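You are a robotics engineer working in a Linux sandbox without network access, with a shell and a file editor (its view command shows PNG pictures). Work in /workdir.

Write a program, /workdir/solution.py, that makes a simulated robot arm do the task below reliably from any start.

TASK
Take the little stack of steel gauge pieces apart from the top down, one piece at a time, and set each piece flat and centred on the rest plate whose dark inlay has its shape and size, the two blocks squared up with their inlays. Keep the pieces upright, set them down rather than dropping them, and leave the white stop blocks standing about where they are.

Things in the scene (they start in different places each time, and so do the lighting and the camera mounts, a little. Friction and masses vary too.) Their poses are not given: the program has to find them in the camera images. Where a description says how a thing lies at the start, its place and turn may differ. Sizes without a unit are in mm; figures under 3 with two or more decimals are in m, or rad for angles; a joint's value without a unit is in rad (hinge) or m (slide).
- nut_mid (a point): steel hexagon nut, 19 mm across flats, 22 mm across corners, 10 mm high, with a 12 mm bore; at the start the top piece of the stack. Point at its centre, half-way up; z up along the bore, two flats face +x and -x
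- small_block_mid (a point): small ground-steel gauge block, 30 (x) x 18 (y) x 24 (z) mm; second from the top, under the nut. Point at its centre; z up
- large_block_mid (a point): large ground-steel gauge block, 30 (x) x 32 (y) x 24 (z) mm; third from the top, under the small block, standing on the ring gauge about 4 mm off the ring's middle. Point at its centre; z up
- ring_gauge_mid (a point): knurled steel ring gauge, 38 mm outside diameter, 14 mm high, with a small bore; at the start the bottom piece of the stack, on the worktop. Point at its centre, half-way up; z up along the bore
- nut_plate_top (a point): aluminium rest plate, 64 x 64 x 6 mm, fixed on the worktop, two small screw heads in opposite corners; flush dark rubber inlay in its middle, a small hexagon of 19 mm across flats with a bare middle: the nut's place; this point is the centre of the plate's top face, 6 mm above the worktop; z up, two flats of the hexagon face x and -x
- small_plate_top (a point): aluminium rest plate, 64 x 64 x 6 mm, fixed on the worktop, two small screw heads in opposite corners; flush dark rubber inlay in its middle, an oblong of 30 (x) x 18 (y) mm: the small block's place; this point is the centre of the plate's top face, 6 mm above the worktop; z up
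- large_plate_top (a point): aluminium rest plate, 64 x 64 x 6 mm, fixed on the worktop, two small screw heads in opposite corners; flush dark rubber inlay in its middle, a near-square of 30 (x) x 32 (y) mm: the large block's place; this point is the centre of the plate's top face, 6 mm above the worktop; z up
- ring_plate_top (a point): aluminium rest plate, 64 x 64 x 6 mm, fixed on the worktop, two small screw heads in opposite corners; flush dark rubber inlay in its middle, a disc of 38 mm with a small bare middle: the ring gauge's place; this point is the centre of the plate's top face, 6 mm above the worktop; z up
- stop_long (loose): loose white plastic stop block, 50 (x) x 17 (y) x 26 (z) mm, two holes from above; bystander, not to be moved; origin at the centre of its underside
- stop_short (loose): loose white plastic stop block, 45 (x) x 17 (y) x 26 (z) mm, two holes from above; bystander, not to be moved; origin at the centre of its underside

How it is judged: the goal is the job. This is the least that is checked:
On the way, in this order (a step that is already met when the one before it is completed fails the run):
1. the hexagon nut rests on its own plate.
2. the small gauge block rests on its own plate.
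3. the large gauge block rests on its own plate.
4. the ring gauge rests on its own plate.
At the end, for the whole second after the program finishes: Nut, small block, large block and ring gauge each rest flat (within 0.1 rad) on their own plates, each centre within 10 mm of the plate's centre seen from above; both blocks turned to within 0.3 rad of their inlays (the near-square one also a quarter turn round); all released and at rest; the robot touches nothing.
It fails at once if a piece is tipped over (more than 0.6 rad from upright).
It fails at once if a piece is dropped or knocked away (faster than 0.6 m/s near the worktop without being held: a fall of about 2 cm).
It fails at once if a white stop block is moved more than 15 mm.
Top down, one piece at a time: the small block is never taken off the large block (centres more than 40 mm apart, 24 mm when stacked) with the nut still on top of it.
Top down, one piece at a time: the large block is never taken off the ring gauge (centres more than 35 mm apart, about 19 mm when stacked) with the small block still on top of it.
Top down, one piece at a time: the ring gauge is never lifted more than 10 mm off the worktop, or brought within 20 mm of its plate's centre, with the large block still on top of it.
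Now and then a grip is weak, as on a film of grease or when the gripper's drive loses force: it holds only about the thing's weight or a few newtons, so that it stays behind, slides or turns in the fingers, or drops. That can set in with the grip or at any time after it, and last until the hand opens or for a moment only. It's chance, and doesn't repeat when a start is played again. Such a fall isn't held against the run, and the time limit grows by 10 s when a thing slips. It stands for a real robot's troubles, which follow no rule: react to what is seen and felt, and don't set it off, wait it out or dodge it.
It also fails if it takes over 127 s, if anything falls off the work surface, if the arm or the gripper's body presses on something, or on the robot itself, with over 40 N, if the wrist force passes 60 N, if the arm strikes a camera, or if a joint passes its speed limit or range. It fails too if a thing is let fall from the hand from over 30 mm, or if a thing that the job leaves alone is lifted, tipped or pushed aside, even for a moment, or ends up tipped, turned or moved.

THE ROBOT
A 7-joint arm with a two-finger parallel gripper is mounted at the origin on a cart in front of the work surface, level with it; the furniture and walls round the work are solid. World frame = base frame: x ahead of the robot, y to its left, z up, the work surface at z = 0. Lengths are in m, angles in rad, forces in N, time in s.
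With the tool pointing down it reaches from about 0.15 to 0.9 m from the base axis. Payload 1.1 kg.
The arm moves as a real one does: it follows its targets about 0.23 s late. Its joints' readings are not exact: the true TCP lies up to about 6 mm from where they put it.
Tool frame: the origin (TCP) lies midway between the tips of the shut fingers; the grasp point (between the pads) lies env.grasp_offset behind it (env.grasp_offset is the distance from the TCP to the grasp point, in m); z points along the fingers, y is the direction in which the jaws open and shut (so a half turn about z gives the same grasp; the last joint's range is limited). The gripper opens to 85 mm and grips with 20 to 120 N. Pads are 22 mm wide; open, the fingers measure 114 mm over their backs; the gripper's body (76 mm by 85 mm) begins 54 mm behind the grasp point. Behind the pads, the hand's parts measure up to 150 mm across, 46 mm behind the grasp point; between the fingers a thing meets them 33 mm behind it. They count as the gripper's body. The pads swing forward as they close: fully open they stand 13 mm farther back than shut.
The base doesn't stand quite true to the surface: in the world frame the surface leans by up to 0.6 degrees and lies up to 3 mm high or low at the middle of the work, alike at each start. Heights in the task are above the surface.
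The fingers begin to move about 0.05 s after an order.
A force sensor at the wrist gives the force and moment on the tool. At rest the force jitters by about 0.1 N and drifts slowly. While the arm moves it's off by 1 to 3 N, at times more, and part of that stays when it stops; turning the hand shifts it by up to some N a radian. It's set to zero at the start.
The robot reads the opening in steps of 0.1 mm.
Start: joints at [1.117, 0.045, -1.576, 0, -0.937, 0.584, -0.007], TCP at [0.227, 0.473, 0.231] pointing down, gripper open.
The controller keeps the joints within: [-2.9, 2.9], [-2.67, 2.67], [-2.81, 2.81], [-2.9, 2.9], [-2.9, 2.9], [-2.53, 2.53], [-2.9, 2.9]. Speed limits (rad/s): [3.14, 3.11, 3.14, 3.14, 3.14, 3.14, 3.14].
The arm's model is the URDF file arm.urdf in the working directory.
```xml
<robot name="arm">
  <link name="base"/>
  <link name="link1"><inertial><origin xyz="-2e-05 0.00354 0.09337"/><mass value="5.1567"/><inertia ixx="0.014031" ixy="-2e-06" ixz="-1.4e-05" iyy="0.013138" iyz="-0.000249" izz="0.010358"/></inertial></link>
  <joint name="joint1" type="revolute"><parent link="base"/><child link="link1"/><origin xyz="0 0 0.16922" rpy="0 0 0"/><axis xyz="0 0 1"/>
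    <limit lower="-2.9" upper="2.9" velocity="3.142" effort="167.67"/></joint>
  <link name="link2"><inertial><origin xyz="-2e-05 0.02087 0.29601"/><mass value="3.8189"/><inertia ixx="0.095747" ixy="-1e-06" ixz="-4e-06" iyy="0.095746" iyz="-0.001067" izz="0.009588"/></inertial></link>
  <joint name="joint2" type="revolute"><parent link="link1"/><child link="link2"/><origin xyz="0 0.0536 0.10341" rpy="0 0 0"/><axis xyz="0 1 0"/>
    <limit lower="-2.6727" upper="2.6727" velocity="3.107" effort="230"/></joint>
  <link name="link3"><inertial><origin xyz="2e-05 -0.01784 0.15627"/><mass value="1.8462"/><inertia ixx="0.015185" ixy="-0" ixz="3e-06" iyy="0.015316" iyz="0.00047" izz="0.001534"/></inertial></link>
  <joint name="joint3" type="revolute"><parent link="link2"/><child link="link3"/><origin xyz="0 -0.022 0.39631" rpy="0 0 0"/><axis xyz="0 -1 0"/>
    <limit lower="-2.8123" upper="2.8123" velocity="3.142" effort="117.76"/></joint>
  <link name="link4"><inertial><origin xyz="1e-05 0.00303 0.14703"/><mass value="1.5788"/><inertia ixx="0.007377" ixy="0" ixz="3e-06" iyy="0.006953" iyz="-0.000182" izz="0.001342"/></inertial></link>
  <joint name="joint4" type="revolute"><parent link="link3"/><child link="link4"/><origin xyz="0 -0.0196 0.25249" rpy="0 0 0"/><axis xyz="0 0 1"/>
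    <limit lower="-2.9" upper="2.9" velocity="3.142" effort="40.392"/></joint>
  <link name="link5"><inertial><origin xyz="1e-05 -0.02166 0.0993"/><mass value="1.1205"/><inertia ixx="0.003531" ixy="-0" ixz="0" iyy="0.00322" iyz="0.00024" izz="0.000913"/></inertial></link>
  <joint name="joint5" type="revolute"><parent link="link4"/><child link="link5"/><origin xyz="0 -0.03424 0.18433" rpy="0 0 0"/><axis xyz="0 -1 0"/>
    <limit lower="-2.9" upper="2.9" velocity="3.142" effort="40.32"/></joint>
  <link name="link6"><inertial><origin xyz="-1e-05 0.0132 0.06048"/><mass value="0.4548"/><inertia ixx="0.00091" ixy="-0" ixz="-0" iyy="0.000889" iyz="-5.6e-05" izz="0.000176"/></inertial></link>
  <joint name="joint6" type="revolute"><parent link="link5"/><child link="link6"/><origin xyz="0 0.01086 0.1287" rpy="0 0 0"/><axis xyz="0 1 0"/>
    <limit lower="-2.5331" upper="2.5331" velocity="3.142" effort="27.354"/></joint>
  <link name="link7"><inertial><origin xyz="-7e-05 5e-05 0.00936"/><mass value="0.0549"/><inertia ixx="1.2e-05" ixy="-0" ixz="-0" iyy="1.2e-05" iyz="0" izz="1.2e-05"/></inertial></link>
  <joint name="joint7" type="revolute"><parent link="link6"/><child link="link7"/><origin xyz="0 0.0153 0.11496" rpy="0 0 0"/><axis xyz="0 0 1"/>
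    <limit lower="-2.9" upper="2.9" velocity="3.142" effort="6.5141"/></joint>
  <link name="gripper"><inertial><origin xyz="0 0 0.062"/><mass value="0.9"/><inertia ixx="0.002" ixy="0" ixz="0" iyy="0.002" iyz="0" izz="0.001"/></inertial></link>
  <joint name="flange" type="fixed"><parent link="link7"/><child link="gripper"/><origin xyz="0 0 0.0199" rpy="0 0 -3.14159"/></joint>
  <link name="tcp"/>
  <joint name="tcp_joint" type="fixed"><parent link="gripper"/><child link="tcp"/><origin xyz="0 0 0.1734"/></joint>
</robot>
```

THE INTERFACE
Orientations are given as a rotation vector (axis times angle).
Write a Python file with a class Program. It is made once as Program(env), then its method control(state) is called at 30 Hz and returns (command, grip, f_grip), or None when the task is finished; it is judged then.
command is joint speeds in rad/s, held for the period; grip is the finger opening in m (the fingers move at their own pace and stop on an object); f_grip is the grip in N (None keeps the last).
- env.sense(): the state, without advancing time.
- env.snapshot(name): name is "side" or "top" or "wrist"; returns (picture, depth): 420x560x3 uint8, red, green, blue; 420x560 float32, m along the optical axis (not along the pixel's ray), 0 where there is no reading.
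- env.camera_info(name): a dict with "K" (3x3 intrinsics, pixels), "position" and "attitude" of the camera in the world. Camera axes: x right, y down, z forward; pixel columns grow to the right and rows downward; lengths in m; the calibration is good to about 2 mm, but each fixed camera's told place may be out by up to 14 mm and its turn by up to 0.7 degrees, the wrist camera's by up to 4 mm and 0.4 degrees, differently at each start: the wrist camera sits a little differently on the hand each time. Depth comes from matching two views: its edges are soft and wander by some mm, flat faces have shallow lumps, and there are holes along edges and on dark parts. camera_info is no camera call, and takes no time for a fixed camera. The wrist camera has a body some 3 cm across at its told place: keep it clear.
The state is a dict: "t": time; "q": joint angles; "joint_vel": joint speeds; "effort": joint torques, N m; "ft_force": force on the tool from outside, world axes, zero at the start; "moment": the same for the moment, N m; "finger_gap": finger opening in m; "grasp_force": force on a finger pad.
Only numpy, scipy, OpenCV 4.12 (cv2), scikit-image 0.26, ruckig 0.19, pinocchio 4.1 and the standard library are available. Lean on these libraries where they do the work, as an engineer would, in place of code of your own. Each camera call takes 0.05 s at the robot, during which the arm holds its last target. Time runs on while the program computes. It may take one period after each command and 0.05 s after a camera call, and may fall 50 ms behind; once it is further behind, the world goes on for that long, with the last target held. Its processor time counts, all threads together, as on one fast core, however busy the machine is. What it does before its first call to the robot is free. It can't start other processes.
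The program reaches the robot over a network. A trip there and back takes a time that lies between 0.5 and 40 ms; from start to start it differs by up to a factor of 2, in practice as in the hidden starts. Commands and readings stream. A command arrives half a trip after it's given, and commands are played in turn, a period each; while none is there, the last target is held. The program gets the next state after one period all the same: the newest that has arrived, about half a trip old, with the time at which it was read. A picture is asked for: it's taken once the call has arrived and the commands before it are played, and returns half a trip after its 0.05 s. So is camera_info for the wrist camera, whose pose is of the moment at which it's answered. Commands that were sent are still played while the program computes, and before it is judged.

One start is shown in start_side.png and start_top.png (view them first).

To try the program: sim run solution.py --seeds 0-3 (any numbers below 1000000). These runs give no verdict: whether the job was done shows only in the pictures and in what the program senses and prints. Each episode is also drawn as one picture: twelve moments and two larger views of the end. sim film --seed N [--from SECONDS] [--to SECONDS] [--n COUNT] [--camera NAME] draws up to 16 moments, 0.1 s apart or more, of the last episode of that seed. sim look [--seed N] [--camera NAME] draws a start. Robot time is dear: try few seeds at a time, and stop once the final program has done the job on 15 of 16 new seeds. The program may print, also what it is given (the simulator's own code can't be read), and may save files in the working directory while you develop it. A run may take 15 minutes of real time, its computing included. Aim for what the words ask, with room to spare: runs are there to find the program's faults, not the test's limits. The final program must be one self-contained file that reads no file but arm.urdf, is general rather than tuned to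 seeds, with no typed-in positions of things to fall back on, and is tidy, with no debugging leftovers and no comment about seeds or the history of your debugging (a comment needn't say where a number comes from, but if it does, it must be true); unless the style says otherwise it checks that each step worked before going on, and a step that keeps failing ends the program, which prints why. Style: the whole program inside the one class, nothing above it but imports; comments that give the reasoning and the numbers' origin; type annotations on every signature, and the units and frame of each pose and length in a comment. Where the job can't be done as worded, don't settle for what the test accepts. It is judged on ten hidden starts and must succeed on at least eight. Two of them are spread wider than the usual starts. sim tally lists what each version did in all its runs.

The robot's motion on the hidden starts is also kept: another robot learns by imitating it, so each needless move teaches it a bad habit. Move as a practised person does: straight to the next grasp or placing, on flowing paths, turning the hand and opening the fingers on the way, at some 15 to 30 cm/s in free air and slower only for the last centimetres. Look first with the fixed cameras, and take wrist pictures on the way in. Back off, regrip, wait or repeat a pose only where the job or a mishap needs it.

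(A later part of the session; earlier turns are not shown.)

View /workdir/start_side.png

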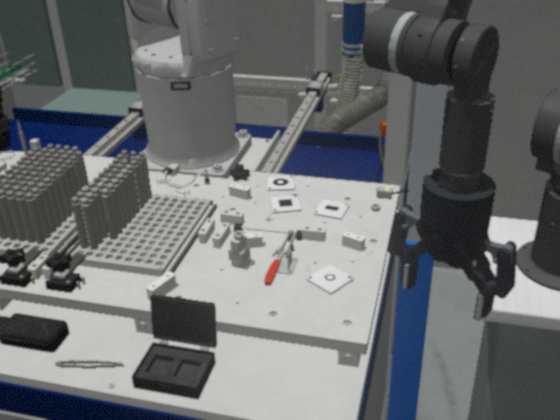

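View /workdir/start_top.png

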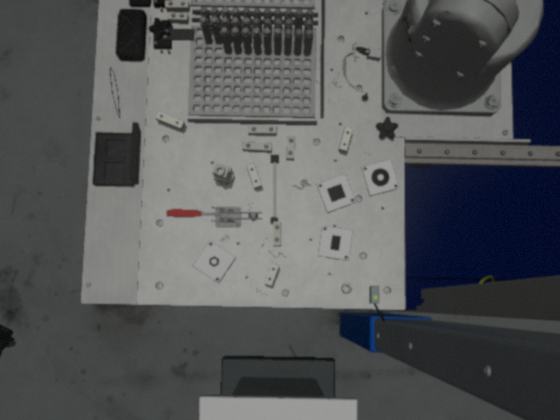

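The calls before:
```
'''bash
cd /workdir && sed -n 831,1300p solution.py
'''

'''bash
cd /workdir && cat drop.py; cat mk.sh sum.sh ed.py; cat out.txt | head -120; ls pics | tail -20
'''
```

```text
        if loaded:
            lengthwise = np.abs(ahead + hold.ahead)
            outside = (np.maximum(lengthwise - hold.length / 2, side - inner) if piece.squared
                       else np.hypot(lengthwise, side) - hold.length / 2)
            bottom = upward + hold.above
            gaps.append(np.maximum(outside, np.maximum(-bottom, bottom - piece.tall)).min())
        return float(min(gaps))

    def arm_room(self, pose: np.ndarray) -> float:
        """Least distance from the arm to tall things; very negative if unreachable."""
        outward = np.arctan2(pose[1], pose[0])
        joints = self.solve_joints(pose, np.r_[outward, self.rest_joints[1:5], pose[5], outward - pose[3]], 10)
        miss = np.linalg.norm(self.tool_at(joints)[:3, 3] - pose[:3])
        centres = np.array([self.data.oMi[joint].act(np.array(centre, float))
                            for joint, *centre, _ in self.ARM_SPHERES])
        # With the tool along the forearm the wrist is singular, and a wrist
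        # drawn in to the base would meet the upper arm.
        if (miss > 0.001 or abs(joints[6]) > 2.7 or abs(joints[3]) > 1.5 or joints[4] - joints[5] > -0.45
                or np.linalg.norm(centres[4:, :2], axis=1).min() < 0.22):
            return -1.0
        distances = self.tall_points.query(centres - np.r_[self.shift(pose[:2]), 0])[0]
        # Less 7 mm, by which the top camera's depth wanders.
        return float((distances - np.array(self.ARM_SPHERES)[:, 4]).min()) - 0.007

    # -------------------------------------------------------- obstacle map

    def obstacles(self, centre: np.ndarray, reach: float, without: Piece | None = None,
                  floor: float | None = None) -> np.ndarray:
        """Obstacle points (x, y, height) within `reach` of the xy `centre`.

        With a `floor` height only points above it are given, and the sides of
        things as well as their tops.
        """
        shift = self.shift(centre)
        rough = ndimage.shift(self.rough, shift / self.MAP_CELL, order=0)
        heights = np.where(np.isnan(self.fine), rough, self.fine)
        cells = np.argwhere(heights > 0.010)  # over plates and their screws
        tops = [np.c_[self.MAP_CORNER + cells * self.MAP_CELL, heights[tuple(cells.T)]]]
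        for piece in self.pieces:
            if piece is not without and not (self.held_width and piece is self.next_piece()):
                tops.append(self.lay_out(piece.stencils["body"], piece.spot, piece.base + piece.tall))
            tops.append(self.lay_out(piece.stencils["slab"], self.plate_spot(piece), self.PLATE_HEIGHT))
        points = np.vstack(tops)
        points = points[np.linalg.norm(points[:, :2] - centre, axis=1) < reach]
        handle = self.handle_points() + np.r_[shift, 0]
        handle = handle[np.linalg.norm(handle[:, :2] - centre, axis=1) < reach]
        if floor is None:
            return np.vstack([points, handle])
        # The handle overhangs; all else is taken to stand on the worktop.
        layers = [points - [0, 0, drop] for drop in np.arange(0, 0.07, 0.014)]
        points = np.vstack([*layers, handle, handle - [0, 0, self.HANDLE_DEPTH]])
        return points[points[:, 2] > floor + 0.002]

    def handle_points(self) -> np.ndarray:
        """The top of the clamp's handle as (x, y, height), as the top camera has it."""
        return self.top_camera + self.handle_rays * (self.top_camera[2] - self.handle_height)

    def next_piece(self) -> Piece:
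        """The piece whose turn it is."""
        return next(piece for piece in self.pieces if not piece.placed)

    @staticmethod
    def lay_out(flat: np.ndarray, spot: np.ndarray, height: float) -> np.ndarray:
        """Points (x, y) of a thing's own frame as (x, y, height) at its spot."""
        cos, sin = np.cos(spot[2]), np.sin(spot[2])
        return np.c_[spot[:2] + flat @ [[cos, sin], [-sin, cos]], np.full(len(flat), height)]

    def shift(self, near: np.ndarray) -> np.ndarray:
        """xy from the top camera's places to the wrist camera's, round `near`."""
        pairs = [(piece.rough_plate[:2], piece.plate[:2], 1.0) for piece in self.pieces if piece.plate is not None]
        pairs.append((*self.stack_seen, 0.1))  # its blurred depth is a poorer mark
        weights = [trust / (np.sum((fine - near) ** 2) + 0.01 ** 2) for _, fine, trust in pairs]
        return np.average([fine - rough for rough, fine, _ in pairs], axis=0, weights=weights)

    def plate_spot(self, piece: Piece) -> np.ndarray:
        """The best knowledge of where the piece's plate is."""
        if piece.plate is not None:
            return piece.plate
        return piece.rough_plate + np.r_[self.shift(piece.rough_plate[:2]), 0]

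    def to_map(self, xy: np.ndarray, heights: np.ndarray) -> np.ndarray:
        """The greatest of `heights` in each map cell, NaN in empty ones."""
        cells = np.rint((xy - self.MAP_CORNER) / self.MAP_CELL).astype(int)
        inside = ((cells >= 0) & (cells < self.MAP_SHAPE)).all(axis=1)
        grid = np.full(self.MAP_SHAPE, -1, np.float32)
        np.maximum.at(grid, tuple(cells[inside].T), heights[inside].astype(np.float32))
        return np.where(grid > -1, grid, np.nan)

    def map_view(self, view: View) -> np.ndarray:
        """The heights that a wrist picture shows, as a map, less the handle."""
        height = np.nan_to_num(view.height, nan=-1)
        # Depth smears each edge into a ramp behind it: keep flats and ridges.
        around = cv2.dilate(np.where(view.hand, 1, height), np.ones((7, 7)))
        solid = (height > -0.02) & (around - height < 0.004)
        solid &= cv2.dilate(view.red.astype(np.uint8), np.ones((11, 11))) == 0
        solid[1::2], solid[:, 1::2] = False, False
        heights = self.to_map(view.points[solid, :2], height[solid])
        # What is left of the smear is single cells; real things fill three.
        return np.minimum(heights, ndimage.rank_filter(np.nan_to_num(heights), -3, size=3) + 0.002)

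    def update_map(self, view: View) -> None:
        """Adds what stands still in a wrist picture to the map."""
        heights = self.map_view(view)
        for piece in self.pieces:
            # An unseen stack is known only to 25 mm.
            heights[self.cells_near(piece.spot[:2], 0.03 if piece.seen else 0.055) & (heights > 0.008)] = np.nan
            # A plate is bare but for the odd curl of swarf.
            heights[self.cells_near(self.plate_spot(piece)[:2], 0.035) & (heights > 0.008) & (heights < 0.016)] = 0
        self.fine = np.fmax(self.fine, heights)
        handle = view.height[view.red & (view.height > 0.02)]
        if len(handle) > 800:
            self.handle_height = float(np.percentile(handle, 75))

    def cells_near(self, xy: np.ndarray, radius: float) -> np.ndarray:
        """Mask of the map cells within `radius` of `xy`."""
        rows, columns = np.ogrid[:self.MAP_SHAPE[0], :self.MAP_SHAPE[1]]
        centre = (xy - self.MAP_CORNER) / self.MAP_CELL
        return (rows - centre[0]) ** 2 + (columns - centre[1]) ** 2 < (radius / self.MAP_CELL) ** 2

    # ------------------------------------------------------------ pictures

    @staticmethod
    def placement(info: dict[str, Any]) -> np.ndarray:
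        """4x4, camera frame to world, as told."""
        return pin.SE3(Rotation.from_rotvec(info["attitude"]).as_matrix(), np.array(info["position"])).homogeneous

    @staticmethod
    def unproject(depth: np.ndarray, intrinsics: np.ndarray, camera: np.ndarray) -> np.ndarray:
        """A point per pixel in the frame that `camera` maps to; NaN in holes."""
        points = cv2.merge([(np.arange(depth.shape[1], dtype=np.float32) - np.float32(intrinsics[0, 2])) * depth,
                            (np.arange(depth.shape[0], dtype=np.float32)[:, None] - np.float32(intrinsics[1, 2])) * depth,
                            np.where(depth > 0, depth, np.float32(np.nan))])
        return cv2.transform(points, camera[:3] / [intrinsics[0, 0], intrinsics[1, 1], 1, 1])

    @staticmethod
    def fit_worktop(points: np.ndarray, bands: tuple[float, ...]) -> np.ndarray:
        """The plane z = plane . [x, y, 1] of the worktop, in narrowing bands."""
        points = points[::5, ::5].reshape(-1, 3)
        points = points[(np.abs(points[:, 2]) < 0.035) & (points[:, 0] > 0.25)]
        if len(points) < 200:
            raise Program.Failure("the worktop is not in view")
        basis = np.c_[points[:, :2], np.ones(len(points))]
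        counts, edges = np.histogram(points[:, 2], np.arange(-0.035, 0.036, 0.002))
        plane = np.array([0, 0, edges[ndimage.gaussian_filter1d(counts, bands[0] / 0.004).argmax()] + 0.001])
        for band in bands:
            near = np.abs(points[:, 2] - basis @ plane) < band
            plane = np.linalg.lstsq(basis[near], points[near, 2], rcond=None)[0]
        return plane

    def make_view(self, colour: np.ndarray, depth: np.ndarray, intrinsics: np.ndarray,
                  camera: np.ndarray, bands: tuple[float, ...]) -> View:
        """Turns a picture into points and heights over the worktop it shows."""
        points = self.unproject(cv2.medianBlur(depth, 3), intrinsics, camera)
        plane = self.fit_worktop(points, bands)
        height = points @ np.array([-plane[0], -plane[1], 1], np.float32) - np.float32(plane[2])
        grey = cv2.cvtColor(colour, cv2.COLOR_RGB2GRAY).astype(np.float32)
        red, green, blue = cv2.split(colour.astype(np.int16))
        return self.View(grey, intrinsics, camera, points, height, 2 * red > 3 * np.maximum(green, blue) + 20, plane)

    def fixed_view(self, name: str) -> View:
        """A fixed camera's picture, moved so that its worktop lies at z = 0."""
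        colour, depth = self.env.snapshot(name)
        info = self.env.camera_info(name)
        camera, bands = self.placement(info), (0.012, 0.010, 0.008, 0.006, 0.006)
        plane = self.fit_worktop(self.unproject(depth, info["K"], camera), bands)
        middle = self.MAP_CORNER + self.MAP_CELL * np.array(self.MAP_SHAPE) / 2
        levelling = Rotation.from_rotvec([-plane[1], plane[0], 0]).as_matrix()
        camera[:3, :3] = levelling @ camera[:3, :3]
        camera[:3, 3] = levelling @ (camera[:3, 3] - np.r_[middle, plane @ np.r_[middle, 1]]) + np.r_[middle, 0]
        return self.make_view(colour, depth, info["K"], camera, bands)

    def wrist_view(self) -> View:
        """A wrist picture; it is taken as the call starts, so the newest joints place it."""
        state = self.env.sense()
        colour, depth = self.env.snapshot("wrist")
        tool = self.tool_at(state["q"])
        view = self.make_view(colour, depth, self.wrist_intrinsics, tool @ self.mount, (0.004, 0.003, 0.002))
        self.hide_hand(view, state["finger_gap"])
        return view

    def hide_hand(self, view: View, gap: float) -> None:
        """Blanks the fingers, their load and the smear round them in `view.height`."""
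        x, y, z = cv2.split(cv2.transform(view.points, (self.mount @ np.linalg.inv(view.camera))[:3]))  # tool frame
        hand = (z < 0) & (np.abs(x) < 0.025) & ((np.abs(y) > gap / 2 - 0.002) | (z < -0.05))
        if self.held_width:
            hand |= (z < 0.02) & (np.abs(x) < 0.035) & (np.abs(y) < gap / 2)
        # Holes in the black fingers belong to the hand as well.
        hand = cv2.morphologyEx(hand.astype(np.uint8), cv2.MORPH_CLOSE, np.ones((15, 15)))
        view.hand = cv2.dilate(hand, np.ones((11, 11))) > 0
        view.height[view.hand] = np.nan

    @staticmethod
    def sample(image: np.ndarray, intrinsics: np.ndarray, camera: np.ndarray, points: np.ndarray) -> np.ndarray:
        """The image's values at a grid of 3-D points; NaN outside the picture."""
        rays = (points - camera[:3, 3]) @ camera[:3, :3] @ intrinsics.T
        pixels = (rays[..., :2] / rays[..., 2:]).astype(np.float32)
        return cv2.remap(image.astype(np.float32, copy=False), pixels, None, cv2.INTER_LINEAR, borderValue=np.nan)

    @staticmethod
    def grid(half: float, cell: float) -> np.ndarray:
        """Offsets (x, y) of a square grid; rows run along x, columns along y."""
        steps = cell * np.arange(-round(half / cell), round(half / cell) + 1)
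        return np.stack(np.meshgrid(steps, steps, indexing="ij"), axis=-1)

    def rectify(self, view: View, image: np.ndarray, xy: np.ndarray, height: float) -> np.ndarray:
        """The image's values where it sees the grid `xy` at that height."""
        z = xy @ view.plane[:2] + view.plane[2] + height
        return self.sample(image, view.intrinsics, view.camera, np.dstack([xy, z]))

    # ------------------------------------------------- shapes and matching

    @staticmethod
    def inset(faces: np.ndarray, bore: float, xy: np.ndarray, yaw: float) -> np.ndarray:
        """How far points lie inside a turned outline; negative outside."""
        normals = np.array([np.cos(faces[:, 0] + yaw), np.sin(faces[:, 0] + yaw)])
        inside = (faces[:, 1] / 2 - np.abs(xy @ normals)).min(axis=-1)
        return np.minimum(inside, np.linalg.norm(xy, axis=-1) - bore / 2) if bore else inside

    def draw_stencils(self, piece: Piece) -> None:
        """Draws the piece and its plate, at a range of yaws, for matching."""
        def signed(inset: np.ndarray) -> np.ndarray:
            # +1 inside, -1 on a 5 mm rim outside.
            return (np.clip(inset / 0.001, -1, 1) * (inset > -0.005)).astype(np.float32)

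        def blurred(inset: np.ndarray) -> np.ndarray:
            # As soft as a fixed camera has it, flattened to one row.
            return cv2.GaussianBlur(np.clip(0.5 + inset / 0.002, 0, 1).astype(np.float32), (0, 0), 1.05).ravel()

        wide, plate_yaws = self.grid(0.042, 0.002), np.arange(24) * np.pi / 24
        screws = self.SCREW_OFFSET * np.sqrt(2) * np.c_[np.cos(plate_yaws + np.pi / 4), np.sin(plate_yaws + np.pi / 4)]
        yaws = np.arange(0, piece.period - 1e-6, np.pi / 24)
        fine, coarse = self.grid(0.028, 0.001), self.grid(0.033, 0.003)
        headings = np.linspace(0, 2 * np.pi, 72, endpoint=False) + 0.01
        rays = np.c_[np.cos(headings), np.sin(headings)]
        normals = np.c_[np.cos(piece.faces[:, 0]), np.sin(piece.faces[:, 0])]
        spans = piece.faces[:, 1] / 2 / np.abs(rays @ normals.T)
        edge = np.c_[rays * spans.min(axis=1)[:, None], normals[spans.argmin(axis=1)]]
        if piece.bore:
            edge = np.vstack([edge, np.c_[rays * piece.bore / 2, rays][::3]])
        piece.stencils = {
            "yaws": yaws,
            "top": np.array([signed(self.inset(piece.faces, piece.bore, fine, yaw)) for yaw in yaws]),
            "edge": edge,  # rows (x, y, normal x, normal y)
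            "inlay": np.array([blurred(self.inset(piece.faces, piece.bore, wide, yaw)) for yaw in plate_yaws]).T,
            "plate": np.array([self.inset(self.PLATE_FACES, 0, wide, yaw) > 0.001 for yaw in plate_yaws], np.float32).reshape(24, -1).T,
            "screws": np.array([np.array([blurred(0.0035 - np.linalg.norm(wide - end * screw, axis=2))
                                          for screw in screws]).T for end in (-1, 1)]),
            "body": coarse[self.inset(piece.faces, 0, coarse, 0) > -0.001],
            "slab": coarse[self.inset(self.PLATE_FACES, 0, coarse, 0) > -0.0015],
        }

    @staticmethod
    def match(labels: np.ndarray, stencils: np.ndarray, yaws: np.ndarray) -> tuple[np.ndarray, float, float]:
        """Best fit of a shape, drawn at `yaws`, to a 1 mm grid of labels.

        Labels are +1 on the shape, -1 off it and 0 where hidden. Returns the
        spot from the grid's middle, the share of the shape that is in view,
        and how well that share agrees (-1 to 1).
        """
        labels = labels.astype(np.float32)
        scores = np.array([cv2.matchTemplate(labels, stencil, cv2.TM_CCORR) for stencil in stencils])
        turn, row, column = np.unravel_index(scores.argmax(), scores.shape)
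        stencil = stencils[turn]
        product = labels[row:row + len(stencil), column:column + len(stencil)] * stencil
        on = stencil > 0
        agreement = min(product[part].sum() / max(np.abs(product[part]).sum(), 1) for part in (on, ~on))
        offset = 0.001 * (np.array([row, column]) - (scores.shape[1] - 1) / 2)
        visible = np.abs(product[on]).sum() / stencil[on].sum()
        return np.r_[offset, yaws[turn]], float(visible), float(agreement)

    def snap_to_edges(self, view: View, piece: Piece, spot: np.ndarray, height: float, spread: float) -> np.ndarray:
        """Refines a spot on the picture's edges, which are sharper than the depth's.

        Tries 2 mm each way and yaws within `spread`.
        """
        cell, half = 0.0005, 0.028
        xy = spot[:2] + self.grid(half, cell)
        shade = cv2.GaussianBlur(np.log(self.rectify(view, view.grey, xy, height) + 10), (0, 0), 1.0)
        slopes = np.nan_to_num(np.dstack(np.gradient(shade)))
        # Edges count by their direction; strength matters only while faint.
        slopes /= np.linalg.norm(slopes, axis=2, keepdims=True) + 0.02
        slopes[self.rectify(view, view.hand | (view.height > height + 0.006), xy, height) > 0.5] = 0
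        offsets = np.rint(self.grid(0.002, cell).reshape(-1, 1, 2) / cell).astype(int)
        best, best_score = spot, -np.inf
        yaws = spot[2] + np.linspace(-spread, spread, 1 + 2 * round(spread / 0.035))
        if piece.squared and piece.squaring_step < np.pi:
            yaws = np.r_[yaws, yaws + np.pi / 2]  # depth cannot tell 30 mm from 32
        for yaw in yaws:
            turned = np.array([0, 0, yaw])
            places, normals = (self.lay_out(part, turned, 0)[:, :2] for part in np.hsplit(piece.stencils["edge"], 2))
            cells = np.rint((places + half) / cell).astype(int) + offsets
            found = slopes[cells[..., 0], cells[..., 1]]
            across = np.abs(found[..., 0] * normals[:, 0] + found[..., 1] * normals[:, 1])
            along = np.abs(found[..., 0] * normals[:, 1] - found[..., 1] * normals[:, 0])
            scores = (across - along).mean(axis=1) - 0.002 * np.linalg.norm(offsets[:, 0], axis=1)
            if scores.max() > best_score:
                best, best_score = np.r_[spot[:2] + cell * offsets[scores.argmax(), 0], yaw], scores.max()
        return best

    # ------------------------------------------------ wrist camera's tasks

    def calibrate_mount(self) -> None:
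        """Corrects the wrist camera's told place by where it sees the pads."""
        colour, depth = self.env.snapshot("wrist")
        info = self.env.camera_info("wrist")
        self.wrist_intrinsics = info["K"]
        self.mount = np.linalg.inv(self.tool_at(self.env.sense()["q"])) @ self.placement(info)
        x, y, z = np.moveaxis(self.unproject(depth, info["K"], self.mount), 2, 0)  # tool frame
        grey = cv2.cvtColor(colour, cv2.COLOR_RGB2GRAY)
        step = 0.0002
        alongs = self.STRIP_TIP_Z + np.arange(-0.024, 0.012, step)
        asides = np.arange(-0.012, 0.012, step)
        width, flank = round(self.STRIP_WIDTH / step), 5
        strip_x = np.median(x[(np.abs(np.abs(y) - self.STRIP_INNER_Y - 0.002) < 0.006)
                              & (np.abs(z - self.STRIP_TIP_Z + 0.017) < 0.01) & (x > 0)])
        for _ in range(2):  # the second round has the strips' true plane
            found = []
            for side in (-1, 1):
                aside, along = np.meshgrid(side * (self.STRIP_INNER_Y + asides), alongs)
                points = np.dstack([np.full_like(along, strip_x), aside, along])
                shade = np.log(self.sample(grey, info["K"], self.mount, points) + 5)
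                rise = np.gradient(ndimage.gaussian_filter1d(np.median(shade[:50], axis=0), 1.5))
                # The strip is bright between the black pad and the black finger.
                edge = flank + np.minimum(rise[:-width], -rise[width:])[flank:].argmax()
                ending = np.gradient(ndimage.gaussian_filter1d(shade[:, edge - flank], 2))[50:]
                seen_x = self.sample(x, info["K"], self.mount, points)[:75, edge + flank:edge + width - flank]
                found.append((np.nanmedian(seen_x), side * asides[edge], alongs[50 + ending.argmax()], ending.max()))
            strip_x, aside = np.mean(found, axis=0)[:2]
        # Of the two tips, trust the one that stands out more from what is behind.
        tip_z = max(found, key=lambda strip: strip[3])[2]
        error = np.array([strip_x - self.STRIP_X, aside, tip_z - self.STRIP_TIP_Z])
        if not (np.abs(error).max() < 0.009 and np.ptp(found, axis=0)[:2].max() < 0.003):
            print("The pads were not seen clearly; using the wrist camera's told place.")
            return
        self.mount[:3, 3] -= error

    def look(self, piece: Piece) -> Generator[None, None, bool]:
        """Takes a wrist picture and learns all it can; says if `piece` was found."""
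        view = self.wrist_view()
        first_sight = not piece.seen
        found = self.locate_piece(view, piece, 0.035 if first_sight else 0.012) > 0
        lower = self.pieces[self.pieces.index(piece) + 1:]
        if found and lower:
            if first_sight:
                self.stack_seen[1] = piece.spot[:2]
                for below in lower:
                    below.spot, below.level, below.seen = piece.spot.copy(), piece.level, True
            # The next piece shows round this one: enough to plan its grasp by.
            if self.locate_piece(view, lower[0], 0.010, least_visible=0.2):
                for below in lower[1:]:
                    below.spot = lower[0].spot.copy()
        yield  # spreads the work, so that the arm is not kept waiting
        for other in self.pieces:
            if not other.placed:
                self.locate_plate(view, other)
        yield
        self.update_map(view)
        return found

    def locate_piece(self, view: View, piece: Piece, reach: float, least_visible: float = 0.5) -> float:
        """Measures the piece's top face within `reach` of where it is thought to be.

        Returns how well it fits, up to 1, or 0 if the piece is not there.
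        """
        top = piece.base + piece.tall
        xy = piece.spot[:2] + self.grid(0.028 + reach, 0.001)
        face, below = top, 0.004  # what lies that far under the face is off it
        sight = view.camera[:3, 3] - np.r_[piece.spot[:2], top]
        slant = np.linalg.norm(sight[:2]) / sight[2]
        if slant > 0.7:
            # Seen aslant, 4 mm of wall would widen the face by more than the
            # edges can take back: find the face's exact height and cut closer.
            heights = self.rectify(view, view.height, xy, top)
            heights = heights[np.abs(heights - top) < 0.004]
            if len(heights):
                face, below = float(np.percentile(heights, 70)), max(0.002 / slant, 0.0015)
        rise = self.rectify(view, view.height, xy, face) - face
        labels = ((rise > -below) & (rise < 0.004)).astype(np.float32) - (rise < -below)
        offset, visible, agreement = self.match(labels, piece.stencils["top"], piece.stencils["yaws"])
        if visible < least_visible or agreement < 0.45:
            return 0.0
        spot = offset + np.r_[piece.spot[:2], 0]
        # In depth the nut looks round, so its whole period is tried on the edges.
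        spread = 0.0 if piece.is_round else 0.14 if piece.squared else piece.period / 2
        if piece.is_round:
            spot[2] = piece.spot[2]
        piece.spot = self.snap_to_edges(view, piece, spot, top, spread)
        piece.level, piece.seen = float(view.plane @ np.r_[piece.spot[:2], 1]), True
        return agreement

    def is_hidden(self, view: View, piece: Piece) -> bool:
        """Whether the handle covers too much of the piece's top to measure it."""
        top = self.lay_out(piece.stencils["body"], piece.spot, piece.base + piece.tall)
        covered = cv2.dilate(view.red.astype(np.uint8), np.ones((7, 7)))
        return bool(np.mean(self.rectify(view, covered, top[None, :, :2], top[0, 2]) > 0.5) > 0.3)

    def locate_plate(self, view: View, piece: Piece) -> bool:
        """Measures the piece's plate, if this is a better view of it than before."""
        guess = self.plate_spot(piece)
        # Until a first landmark ties the cameras together, the guess is rough.
        tied = self.pieces[0].seen or any(other.plate is not None for other in self.pieces)
        reach = 0.018 if tied else 0.03
        spot, trust = self.fit_inlay(view, piece, guess, reach) or self.fit_rim(view, guess, reach) or (guess, 0.0)
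        weight = trust / np.sum((view.camera[:3, 3] - np.r_[spot[:2], 0]) ** 2)
        if weight <= piece.plate_weight:
            return False
        piece.plate, piece.plate_weight = spot, weight
        piece.plate_level = float(view.plane @ np.r_[spot[:2], 1])
        return True

    def fit_inlay(self, view: View, piece: Piece, guess: np.ndarray, reach: float) -> tuple[np.ndarray, float] | None:
        """The dark inlay's spot within `reach` of `guess`, and the trust in it."""
        xy = guess[:2] + self.grid(0.028 + reach, 0.001)
        # Dark rubber leaves holes in the depth, so only what is known to be
        # in front of the plate is left out.
        blocked = cv2.dilate((view.hand | view.red | (view.height > 0.011)).astype(np.uint8), np.ones((5, 5)))
        clear = self.rectify(view, blocked, xy, self.PLATE_HEIGHT) < 0.5
        if clear.mean() < 0.3:
            return None
        # The arm's shadow takes half to two thirds of the light and may cross
        # the inlay, so no one threshold parts rubber from metal: try a few.
        grey = self.rectify(view, view.grey, xy, self.PLATE_HEIGHT)
        darkest = np.percentile(grey[clear], 1) + 3
        yaws = piece.stencils["yaws"]
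        near = np.abs(self.wrap(yaws - guess[2], piece.period)) < 0.2
        fits = [self.match(np.where(clear, np.clip(8 - 8 * grey / limit, -1, 1), 0), piece.stencils["top"][near], yaws[near])
                for limit in darkest * np.array([1.5, 2.1, 2.9])]
        offset, visible, agreement = max(fits, key=lambda fit: fit[1] * fit[2])
        if visible < 0.45 or agreement < 0.7:
            return None
        spot = offset + np.r_[guess[:2], 0]
        spot = self.snap_to_edges(view, piece, spot, self.PLATE_HEIGHT, 0.0 if piece.is_round else 0.105)
        # The screws, seen from the top, have settled which way round the plate is.
        spot[2] = guess[2] + (self.wrap(spot[2] - guess[2], np.pi / 2) if piece.squared else 0.0)
        return spot, visible ** 2

    def fit_rim(self, view: View, guess: np.ndarray, reach: float) -> tuple[np.ndarray, float] | None:
        """The same from the plate's 6 mm step, for when its inlay is hidden."""
        height = self.rectify(view, view.height, guess[:2] + self.grid(0.052 + reach, 0.001), self.PLATE_HEIGHT)
        labels = np.where(height < 0.010, np.clip((height - self.PLATE_HEIGHT / 2) / 0.001, -1, 1), 0)
        if np.mean(labels != 0) < 0.3:
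            return None
        inset = self.inset(self.PLATE_FACES, 0, self.grid(0.052, 0.001), guess[2])
        stencil = (np.sign(inset) * (np.abs(inset) < 0.006)).astype(np.float32)
        offset, visible, agreement = self.match(labels, stencil[None], guess[2:])
        # Over half of the rim has sides in both directions.
        if visible < 0.55 or agreement < 0.6:
            return None
        return offset + np.r_[guess[:2], 0], 0.2 * visible ** 2

    def check_hold(self, view: View, piece: Piece, hold: Hold) -> Hold:
        """The hold, corrected if the piece has slid or turned in the fingers."""
        tool = view.camera @ np.linalg.inv(self.mount)
        points = (view.points[::2, ::2].reshape(-1, 3) - tool[:3, 3]) @ tool[:3, :3]  # tool frame
        points = points[np.abs(points[:, 1]) < hold.width / 2 - 0.002]
        cos, sin = np.cos(hold.lean), np.sin(hold.lean)
        # (ahead, up) from where the middle of the top face should be.
        profile = points[:, ::2] @ [[cos, sin], [sin, -cos]] + [hold.ahead, hold.above - piece.tall]
        profile = profile[(np.abs(profile[:, 0]) < 0.03) & (np.abs(profile[:, 1] + 0.005) < 0.02)]
        if len(profile) < 40:
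            return hold
        best_tip, face = 0.0, np.zeros(len(profile), bool)
        for tip in sorted(np.arange(-0.6, 0.61, 0.04), key=abs):
            depths = profile @ [-np.sin(tip), np.cos(tip)]
            counts, edges = np.histogram(depths, np.arange(-0.04, 0.04, 0.0005))
            flat = np.abs(depths - edges[np.convolve(counts, np.ones(3), "same").argmax()] - 0.00025) < 0.0008
            if flat.sum() > face.sum():
                best_tip, face = tip, flat
        along = profile[face] @ [np.cos(best_tip), np.sin(best_tip)]
        middle = profile[face].mean(axis=0)
```

```text

Rec=Program
class Program(Rec):
    def carry(s,piece,hold):
        done=s.__dict__.setdefault('done',set())
        if piece.name in done: return (yield from super().carry(piece,hold))
        done.add(piece.name)
        pl=s.plate_spot(piece);a=s.pick.pose;O=s.obstacles(np.array([.55,0]),.6)
        c=[a[:2]+(pl[:2]-a[:2])*u+np.array([d,0]) for u in np.linspace(.3,.8,12) for d in np.linspace(-.05,.05,9)]
        need=piece.faces[:,1].max()/2+.02
        xy=min(c,key=lambda x:abs(np.linalg.norm(O[:,:2]-x,axis=1).min()-need-.005)+(x[0]<.4));print('leaving at',xy)
        P=s.pose_for(np.r_[xy,0],piece.level,a[3]+.4,hold)
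        yield from s.set_off(P,hold,.07,a[2]+piece.tall); yield from s.until(lambda:s.level_left()<.01)
        yield from s.set_down(s.Station(P,P,P,0)); w=s.held_width; s.held_width=0; s.opening=hold.width+.008
        yield from s.until(lambda:False,.3); s.go(s.goal()+s.up(.08),s.TRAVEL); yield from s.until(lambda:s.behind()<.01)
        s.opening=w; yield from s.until(lambda:False,.2); s.steer(np.r_[pl[:2],0,a[3:]]); yield from s.until(lambda:False,.45); s.held_width=w; s.opening=0
        yield from s.until(lambda:False,2)
sed 's/^class Program:/class Base:/' solution.py > devrun.py; cat rec.py >> devrun.py
grep -E '^seed.*(ran|stop)|peaks|attempt|Giving|All four|moved|ERR|DOWN|GRIP|Trace|Error|slow|pads|file' out.txt | sed -E 's/ \[[^]]*\] d \[[^]]*\]//; s/\(forces.*limit\)//' | cut -c1-170
s=open('solution.py').read()
def rep(a,b):
    global s
    assert s.count(a)==1,(s.count(a),a)
    s=s.replace(a,b)
def between(a,b,new):
    global s
    assert s.count(a)==1,(s.count(a),a)
    i=s.index(a);j=s.index(b,i) if b else len(s);s=s[:i]+new+s[j:]
def save(): open('solution.py','w').write(s)
seed 108: ran (29.22 s, 1.98 s of it while the program computed)
  peaks (forces smoothed over 0.04 s; joint_speed as a share of its limit): {'wrist_N': 17.94, 'joint_speed': 0.63}
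  printed:
    file 34144
    2.33 piece nut False [ 0.426 -0.177  0.   ] d [0. 0. 0.] [0. 0.] lev 0.0
    2.41  plate small block True d [ 3.5  11.    0.06] [0.99 0.96] lev -0.0007
    2.88 piece nut True [ 0.432  -0.1665  0.4014] d [ 6.  10.5  0.4] [0.96 0.69] lev -0.0022
    2.88 piece small block True [ 0.433  -0.1675  1.7017] d [ 1.  -1.   1.3] [0.53 0.75] lev -0.0022
    2.96  plate nut True d [-2. -2.  0.] [1.   0.98] lev -0.0021
    3.33 piece nut True [ 0.433  -0.1665  0.3578] d [ 1.    0.   -0.04] [0.96 0.91] lev -0.0028
    3.33 piece small block True [ 0.4325 -0.168   1.6317] d [-0.5  -0.5  -0.07] [0.51 0.82] lev -0.0028
    3.41  plate nut True d [0.5 0.  0. ] [0.99 0.98] lev -0.0026
    4.64 GRIP nut 0.0178 lean 0.0 yaw -0.1658 off [ 0.6 -0.3  1.3] [-0.7 -0.9  8.8]
    leaving at [ 0.43521691 -0.11990338]
    6.38 DOWN [ 0.9 -0.4 16.8] yaw 0.2342 cost 0.0 False False
    nut, attempt 1: it slipped out of the fingers
    9.14 piece nut False [ 0.3936 -0.177   0.    ] d [0. 0. 0.] [ 1. -1.] lev -0.0028 ERR [-104.66  -68.75   -0.52]
    9.14 piece nut True [ 0.4484 -0.1237  0.7156] d [-2.   -2.    0.72] [1.   0.84] lev -0.003
    9.14 piece nut False [0.5755 0.0171 0.    ] d [0. 0. 0.] [ 1.  -0.3] lev -0.0028 ERR [ 77.2  125.32  -0.52]
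    9.14 piece nut False [ 0.5845 -0.0304  0.    ] d [0. 0. 0.] [ 1.  -0.5] lev -0.0028
    9.14 piece nut False [ 0.5922 -0.0495  0.    ] d [0. 0. 0.] [ 1.   -0.67] lev -0.0028
    10.22 piece nut True [ 0.4494 -0.1237  0.7854] d [1.   0.   0.07] [1.   0.93] lev -0.0032
    10.22 piece small block False [ 0.4325 -0.168   1.6317] d [0. 0. 0.] [ 0.05 -1.  ] lev -0.0028
    10.31  plate nut True d [0.5 0.5 0. ] [0.98 0.93] lev -0.0028
    nut, attempt 2: the fingers stopped at 0.0 mm
    13.86 piece nut False [ 0.391  -0.1767  0.    ] d [0. 0. 0.] [ 1. -1.] lev -0.0032 ERR [-107.74  -68.96   -0.52]
    13.86 piece nut True [ 0.4393 -0.1281  0.0611] d [ 0.   -0.5   0.06] [1.  0.9] lev -0.0034
    15.37 piece nut True [ 0.4388 -0.1266  0.096 ] d [-0.5   1.5   0.03] [1.   0.81] lev -0.0022
    15.37 piece small block False [ 0.4325 -0.168   1.6317] d [0. 0. 0.] [ 0.96 -1.  ] lev -0.0028
    15.45  plate large block True d [-2.  0.  0.] [1. 1.] lev -0.0024
    16.95 GRIP nut 0.0172 lean 0.45 yaw -1.4748 off [ 1.2 -0.2  1.5] [-0.5  0.9  4.4]
    nut, attempt 3: it slipped out of the fingers
    19.12 piece nut True [ 0.4364 -0.1286  0.0873] d [-3.   -9.    0.09] [1.   0.73] lev -0.0027
    19.12 piece nut True [ 0.4364 -0.1286  0.1396] d [0.   0.   0.05] [1.  0.8] lev -0.0027
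    19.12 piece small block False [ 0.4325 -0.168   1.6317] d [0. 0. 0.] [ 0.99 -1.  ] lev -0.0028
    20.58 GRIP nut 0.018 lean 0.0 yaw -1.4312 off [ 1.3 -0.5  1.5] [-0.4 -0.6 10.5]
    21.62  plate nut True d [-1.5  0.5  0. ] [0.99 0.97] lev -0.0028
    23.04 DOWN [ 0.7 -0.1 -0.4] yaw -1.4312 cost 0.12 False False
    23.57 piece nut True [ 0.4983 -0.1068  0.1222] d [1.   0.5  3.12] [1.   0.89] lev -0.003 ERR [ 1.   0.5 -0.4]
    24.36 piece small block False [ 0.4325 -0.168   1.6317] d [0. 0. 0.] [ 0.96 -1.  ] lev -0.0028
    24.44  plate large block True d [ 0.  -1.5  0. ] [1.   0.99] lev -0.0034
    small block, attempt 1: it is not where it was expected
    26.09 piece small block True [ 0.6581 -0.0166  0.0259] d [-1.    8.    0.03] [0.99 0.82] lev -0.0028
    27.66 piece small block True [ 0.6551 -0.0136  3.0457] d [-3.    3.    3.02] [0.97 0.72] lev -0.004
    27.66 piece large block False [ 0.4325 -0.168   1.6317] d [0. 0. 0.] [0. 0.] lev -0.0022
    Giving up: there is no room for the hand round the small block
    slow [(0.0, 0.29), (9.1, 0.51), (10.3, 0.43), (13.9, 0.27), (15.5, 0.3), (19.1, 0.09), (26.1, 0.17), (27.8, 0.14)]
seed 116: ran (59.3 s, 0.78 s of it while the program computed)
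  peaks (forces smoothed over 0.04 s; joint_speed as a share of its limit): {'wrist_N': 17.59, 'joint_speed': 0.57}
  printed:
    file 36080
    2.63 piece nut False [ 0.531 -0.213  0.   ] d [0. 0. 0.] [0. 0.] lev 0.0
    2.72  plate nut True d [  9. -12.   0.] [0.96 0.9 ] lev -0.001
    2.72  plate ring gauge True d [ 3. -6.  0.] [0.97 0.76] lev -0.002
    3.18 piece nut False [ 0.531 -0.213  0.   ] d [0. 0. 0.] [ 0.64 -1.  ] lev 0.0
    3.27  plate large block True d [1. 3. 0.] [0.71 0.93] lev -0.0029
    3.67 piece nut True [ 0.538  -0.231   0.7505] d [  7.   -18.     0.75] [0.85 0.74] lev -0.004
    3.67 piece small block True [ 0.538  -0.2285  0.7504] d [ 0.   2.5 -0. ] [0.57 0.9 ] lev -0.004
    3.76  plate large block True d [ 2. -2.  0.] [0.7  0.92] lev -0.0039
    3.76  plate ring gauge True d [2.  1.5 0. ] [0.98 0.81] lev -0.0034
    5.53 GRIP nut 0.0178 lean 0.0 yaw 0.2269 off [ 0.9 -0.4  1.5] [-0.8 -0.1  7.2]
    leaving at [ 0.44382727 -0.09848182]
    8.12 DOWN [ 1.  -0.2  1.7] yaw 0.6269 cost 0.0 False False
    nut, attempt 1: it slipped out of the fingers
    11.29 piece nut True [ 0.3738 -0.1345 -0.1047] d [ 3.  -9.5 -0.1] [1.   0.83] lev -0.0026
    11.29 piece nut True [ 0.4454 -0.0993  0.1658] d [-1.5  -2.    0.17] [1.   0.88] lev -0.0023
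    12.11 piece nut True [ 0.4484 -0.0973  0.1571] d [ 3.    2.   -0.01] [0.98 0.91] lev -0.0023
    12.11 piece small block False [ 0.538  -0.2285  0.7504] d [0. 0. 0.] [0. 0.] lev -0.004
    12.19  plate large block True d [-2.   -0.5  -0.04] [0.58 0.98] lev -0.0027
    12.19  plate ring gauge True d [-2.  -0.5  0. ] [0.99 0.95] lev -0.0022
    13.22 GRIP nut 0.0178 lean 0.0 yaw 0.6807 off [ 1.  -0.7  1.3] [-1.5  0.1  9.3]
    nut: moved in the fingers by 4 mm and 0.00 rad
    14.56  plate nut True d [-1.  0.  0.] [0.99 1.  ] lev -0.0012
    15.88 DOWN [ 0.8  0.3 -0.5] yaw 0.6807 cost 0.01 False False
    16.42 piece nut True [0.4245 0.1075 0.1222] d [ 0.5  -0.5   3.11] [1.   0.92] lev -0.0011 ERR [ 0.5  -0.5   0.12]
    18.17 piece small block True [ 0.5395 -0.2285  0.7595] d [1.5  0.   0.01] [0.93 0.87] lev -0.0041
    18.17 piece large block True [ 0.541  -0.2255  2.3821] d [3.   3.   1.63] [0.34 0.68] lev -0.004
    18.30  plate large block True d [ 2.   -1.    0.04] [0.99 0.9 ] lev -0.0039
    19.43 GRIP small block 0.0174 lean 0.0 yaw 0.7595 off [ 0.9 -0.3  1.5] [-0.9  0.5  7.6]
    leaving at [0.58363693 0.11271035]
    22.80 DOWN [0.7 0.1 1.4] yaw 1.1595 cost 0.0 False False
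    small block, attempt 1: it slipped out of the fingers
    25.70 piece small block False [0.5217 0.1481 0.    ] d [0. 0. 0.] [ 0.66 -0.11] lev -0.0041
    25.70 piece small block True [0.5859 0.1115 1.1431] d [ 0.   -2.    1.14] [1.   0.87] lev -0.0029
    26.22 piece small block True [0.5854 0.1115 1.1781] d [-0.5   0.    0.03] [1.   0.84] lev -0.0029
    26.22 piece large block False [ 0.541  -0.2255  2.3821] d [0. 0. 0.] [0. 0.] lev -0.004
    26.30  plate small block True d [0. 3. 0.] [0.99 0.98] lev -0.0024
    27.50 GRIP small block 0.0174 lean 0.0 yaw 1.1781 off [1.2 0.2 1.5] [-1.3 -0.8  8.5]
    28.93  plate small block True d [-0.5   1.   -0.04] [0.99 0.9 ] lev -0.0025
    30.42 DOWN [ 0.9  0.2 -0.1] yaw -0.4277 cost 0.06 False False
    30.95 piece small block True [0.5795 0.203  2.7139] d [1.   1.   6.28] [1.   0.93] lev -0.0024 ERR [1. 1. 0.]
    32.93 piece large block True [ 0.537  -0.228   0.7854] d [-4.  -2.5 -1.6] [0.99 0.91] lev -0.0037
    32.93 piece ring gauge False [ 0.541  -0.2255  2.3821] d [0. 0. 0.] [0.18 0.9 ] lev -0.004
    34.16 GRIP large block 0.0295 lean 0.0 yaw -0.7854 off [ 0.9 -0.4  1.5] [-0.6  0.3  8.8]
    leaving at [ 0.5201042 -0.1837003]
    36.26 DOWN [ 0.6 -0.3  3.9] yaw -0.3854 cost 0.0 False False
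    large block, attempt 1: it slipped out of the fingers
    39.29 piece large block True [ 0.5217 -0.1843  1.1781] d [-2.   -0.5   1.18] [1.   0.93] lev -0.0034
    39.63 piece large block True [ 0.5227 -0.1868  1.1781] d [ 1.  -2.5  0. ] [1.   0.91] lev -0.0034
    39.63 piece ring gauge True [ 0.538  -0.226   2.3821] d [-3.  -0.5  0. ] [1.   0.78] lev -0.0034
    39.72  plate large block True d [-1.    0.   -0.04] [1.   0.99] lev -0.0034
    42.08 GRIP large block 0.0314 lean -0.7 yaw 1.1781 off [ 0.9 -0.3  1.4] [-0.2  0.2  2.1]
    large block: moved in the fingers by 5 mm and 0.00 rad
    43.42  plate large block True d [-1.5  1.   0. ] [1.   0.99] lev -0.0052
    44.84 DOWN [ 0.6 -0.2  0.4] yaw -0.2968 cost 0.0 False False
    45.34 piece large block True [ 0.4499 -0.1716  2.8889] d [-1.    0.    6.33] [0.98 0.93] lev -0.0047 ERR [-1.    0.    0.04]
    46.19 piece ring gauge True [ 0.5395 -0.2265  2.3821] d [ 1.5 -0.5  0. ] [1.   0.87] lev -0.0043
    47.34 GRIP ring gauge 0.0362 lean 0.0 yaw -0.2359 off [ 1.  -0.4  1.6] [-0.4  0.5 13.5]
    leaving at [ 0.5337379 -0.1869672]
    49.74 DOWN [ 0.8 -0.3  0.4] yaw 0.1641 cost 0.0 False False
    ring gauge, attempt 1: it slipped out of the fingers
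    52.88 piece ring gauge True [ 0.5329 -0.1877  0.    ] d [-2.  -1.5  0. ] [1.   0.81] lev -0.0037
    53.31 piece ring gauge True [ 0.5334 -0.1887  0.    ] d [ 0.5 -1.   0. ] [1.   0.82] lev -0.0037
    54.57 GRIP ring gauge 0.0361 lean 0.0 yaw -0.0 off [ 1.1 -0.3  1.5] [-1.   0.5 13.2]
    56.98 DOWN [ 0.8 -0.2 -0.8] yaw -0.0 cost 0.0 False False
    57.52 piece ring gauge True [ 0.5203 -0.0957 -3.1416] d [ 0. -1.  0.] [1.  0.9] lev -0.003 ERR [ 0.   -1.   -5.89]
    All four pieces rest on their plates.
    slow [(0.0, 0.34), (39.8, 0.18)]
seed 108 drawn, picture: /workdir/pics/film_54_108.png
seed 116 drawn, picture: /workdir/pics/film_54_116.png
film_30_13.png
film_30_4.png
film_32_2.png
film_32_3.png
film_38_10.png
film_38_5.png
film_38_6.png
film_38_7.png
film_38_8.png
film_38_9.png
film_52_101.png
film_52_106.png
film_52_125.png
film_52_145.png
film_54_108.png
film_54_116.png
part_0_13.png
part_1_13.png
part_2_1.png
part_3_1.png
```

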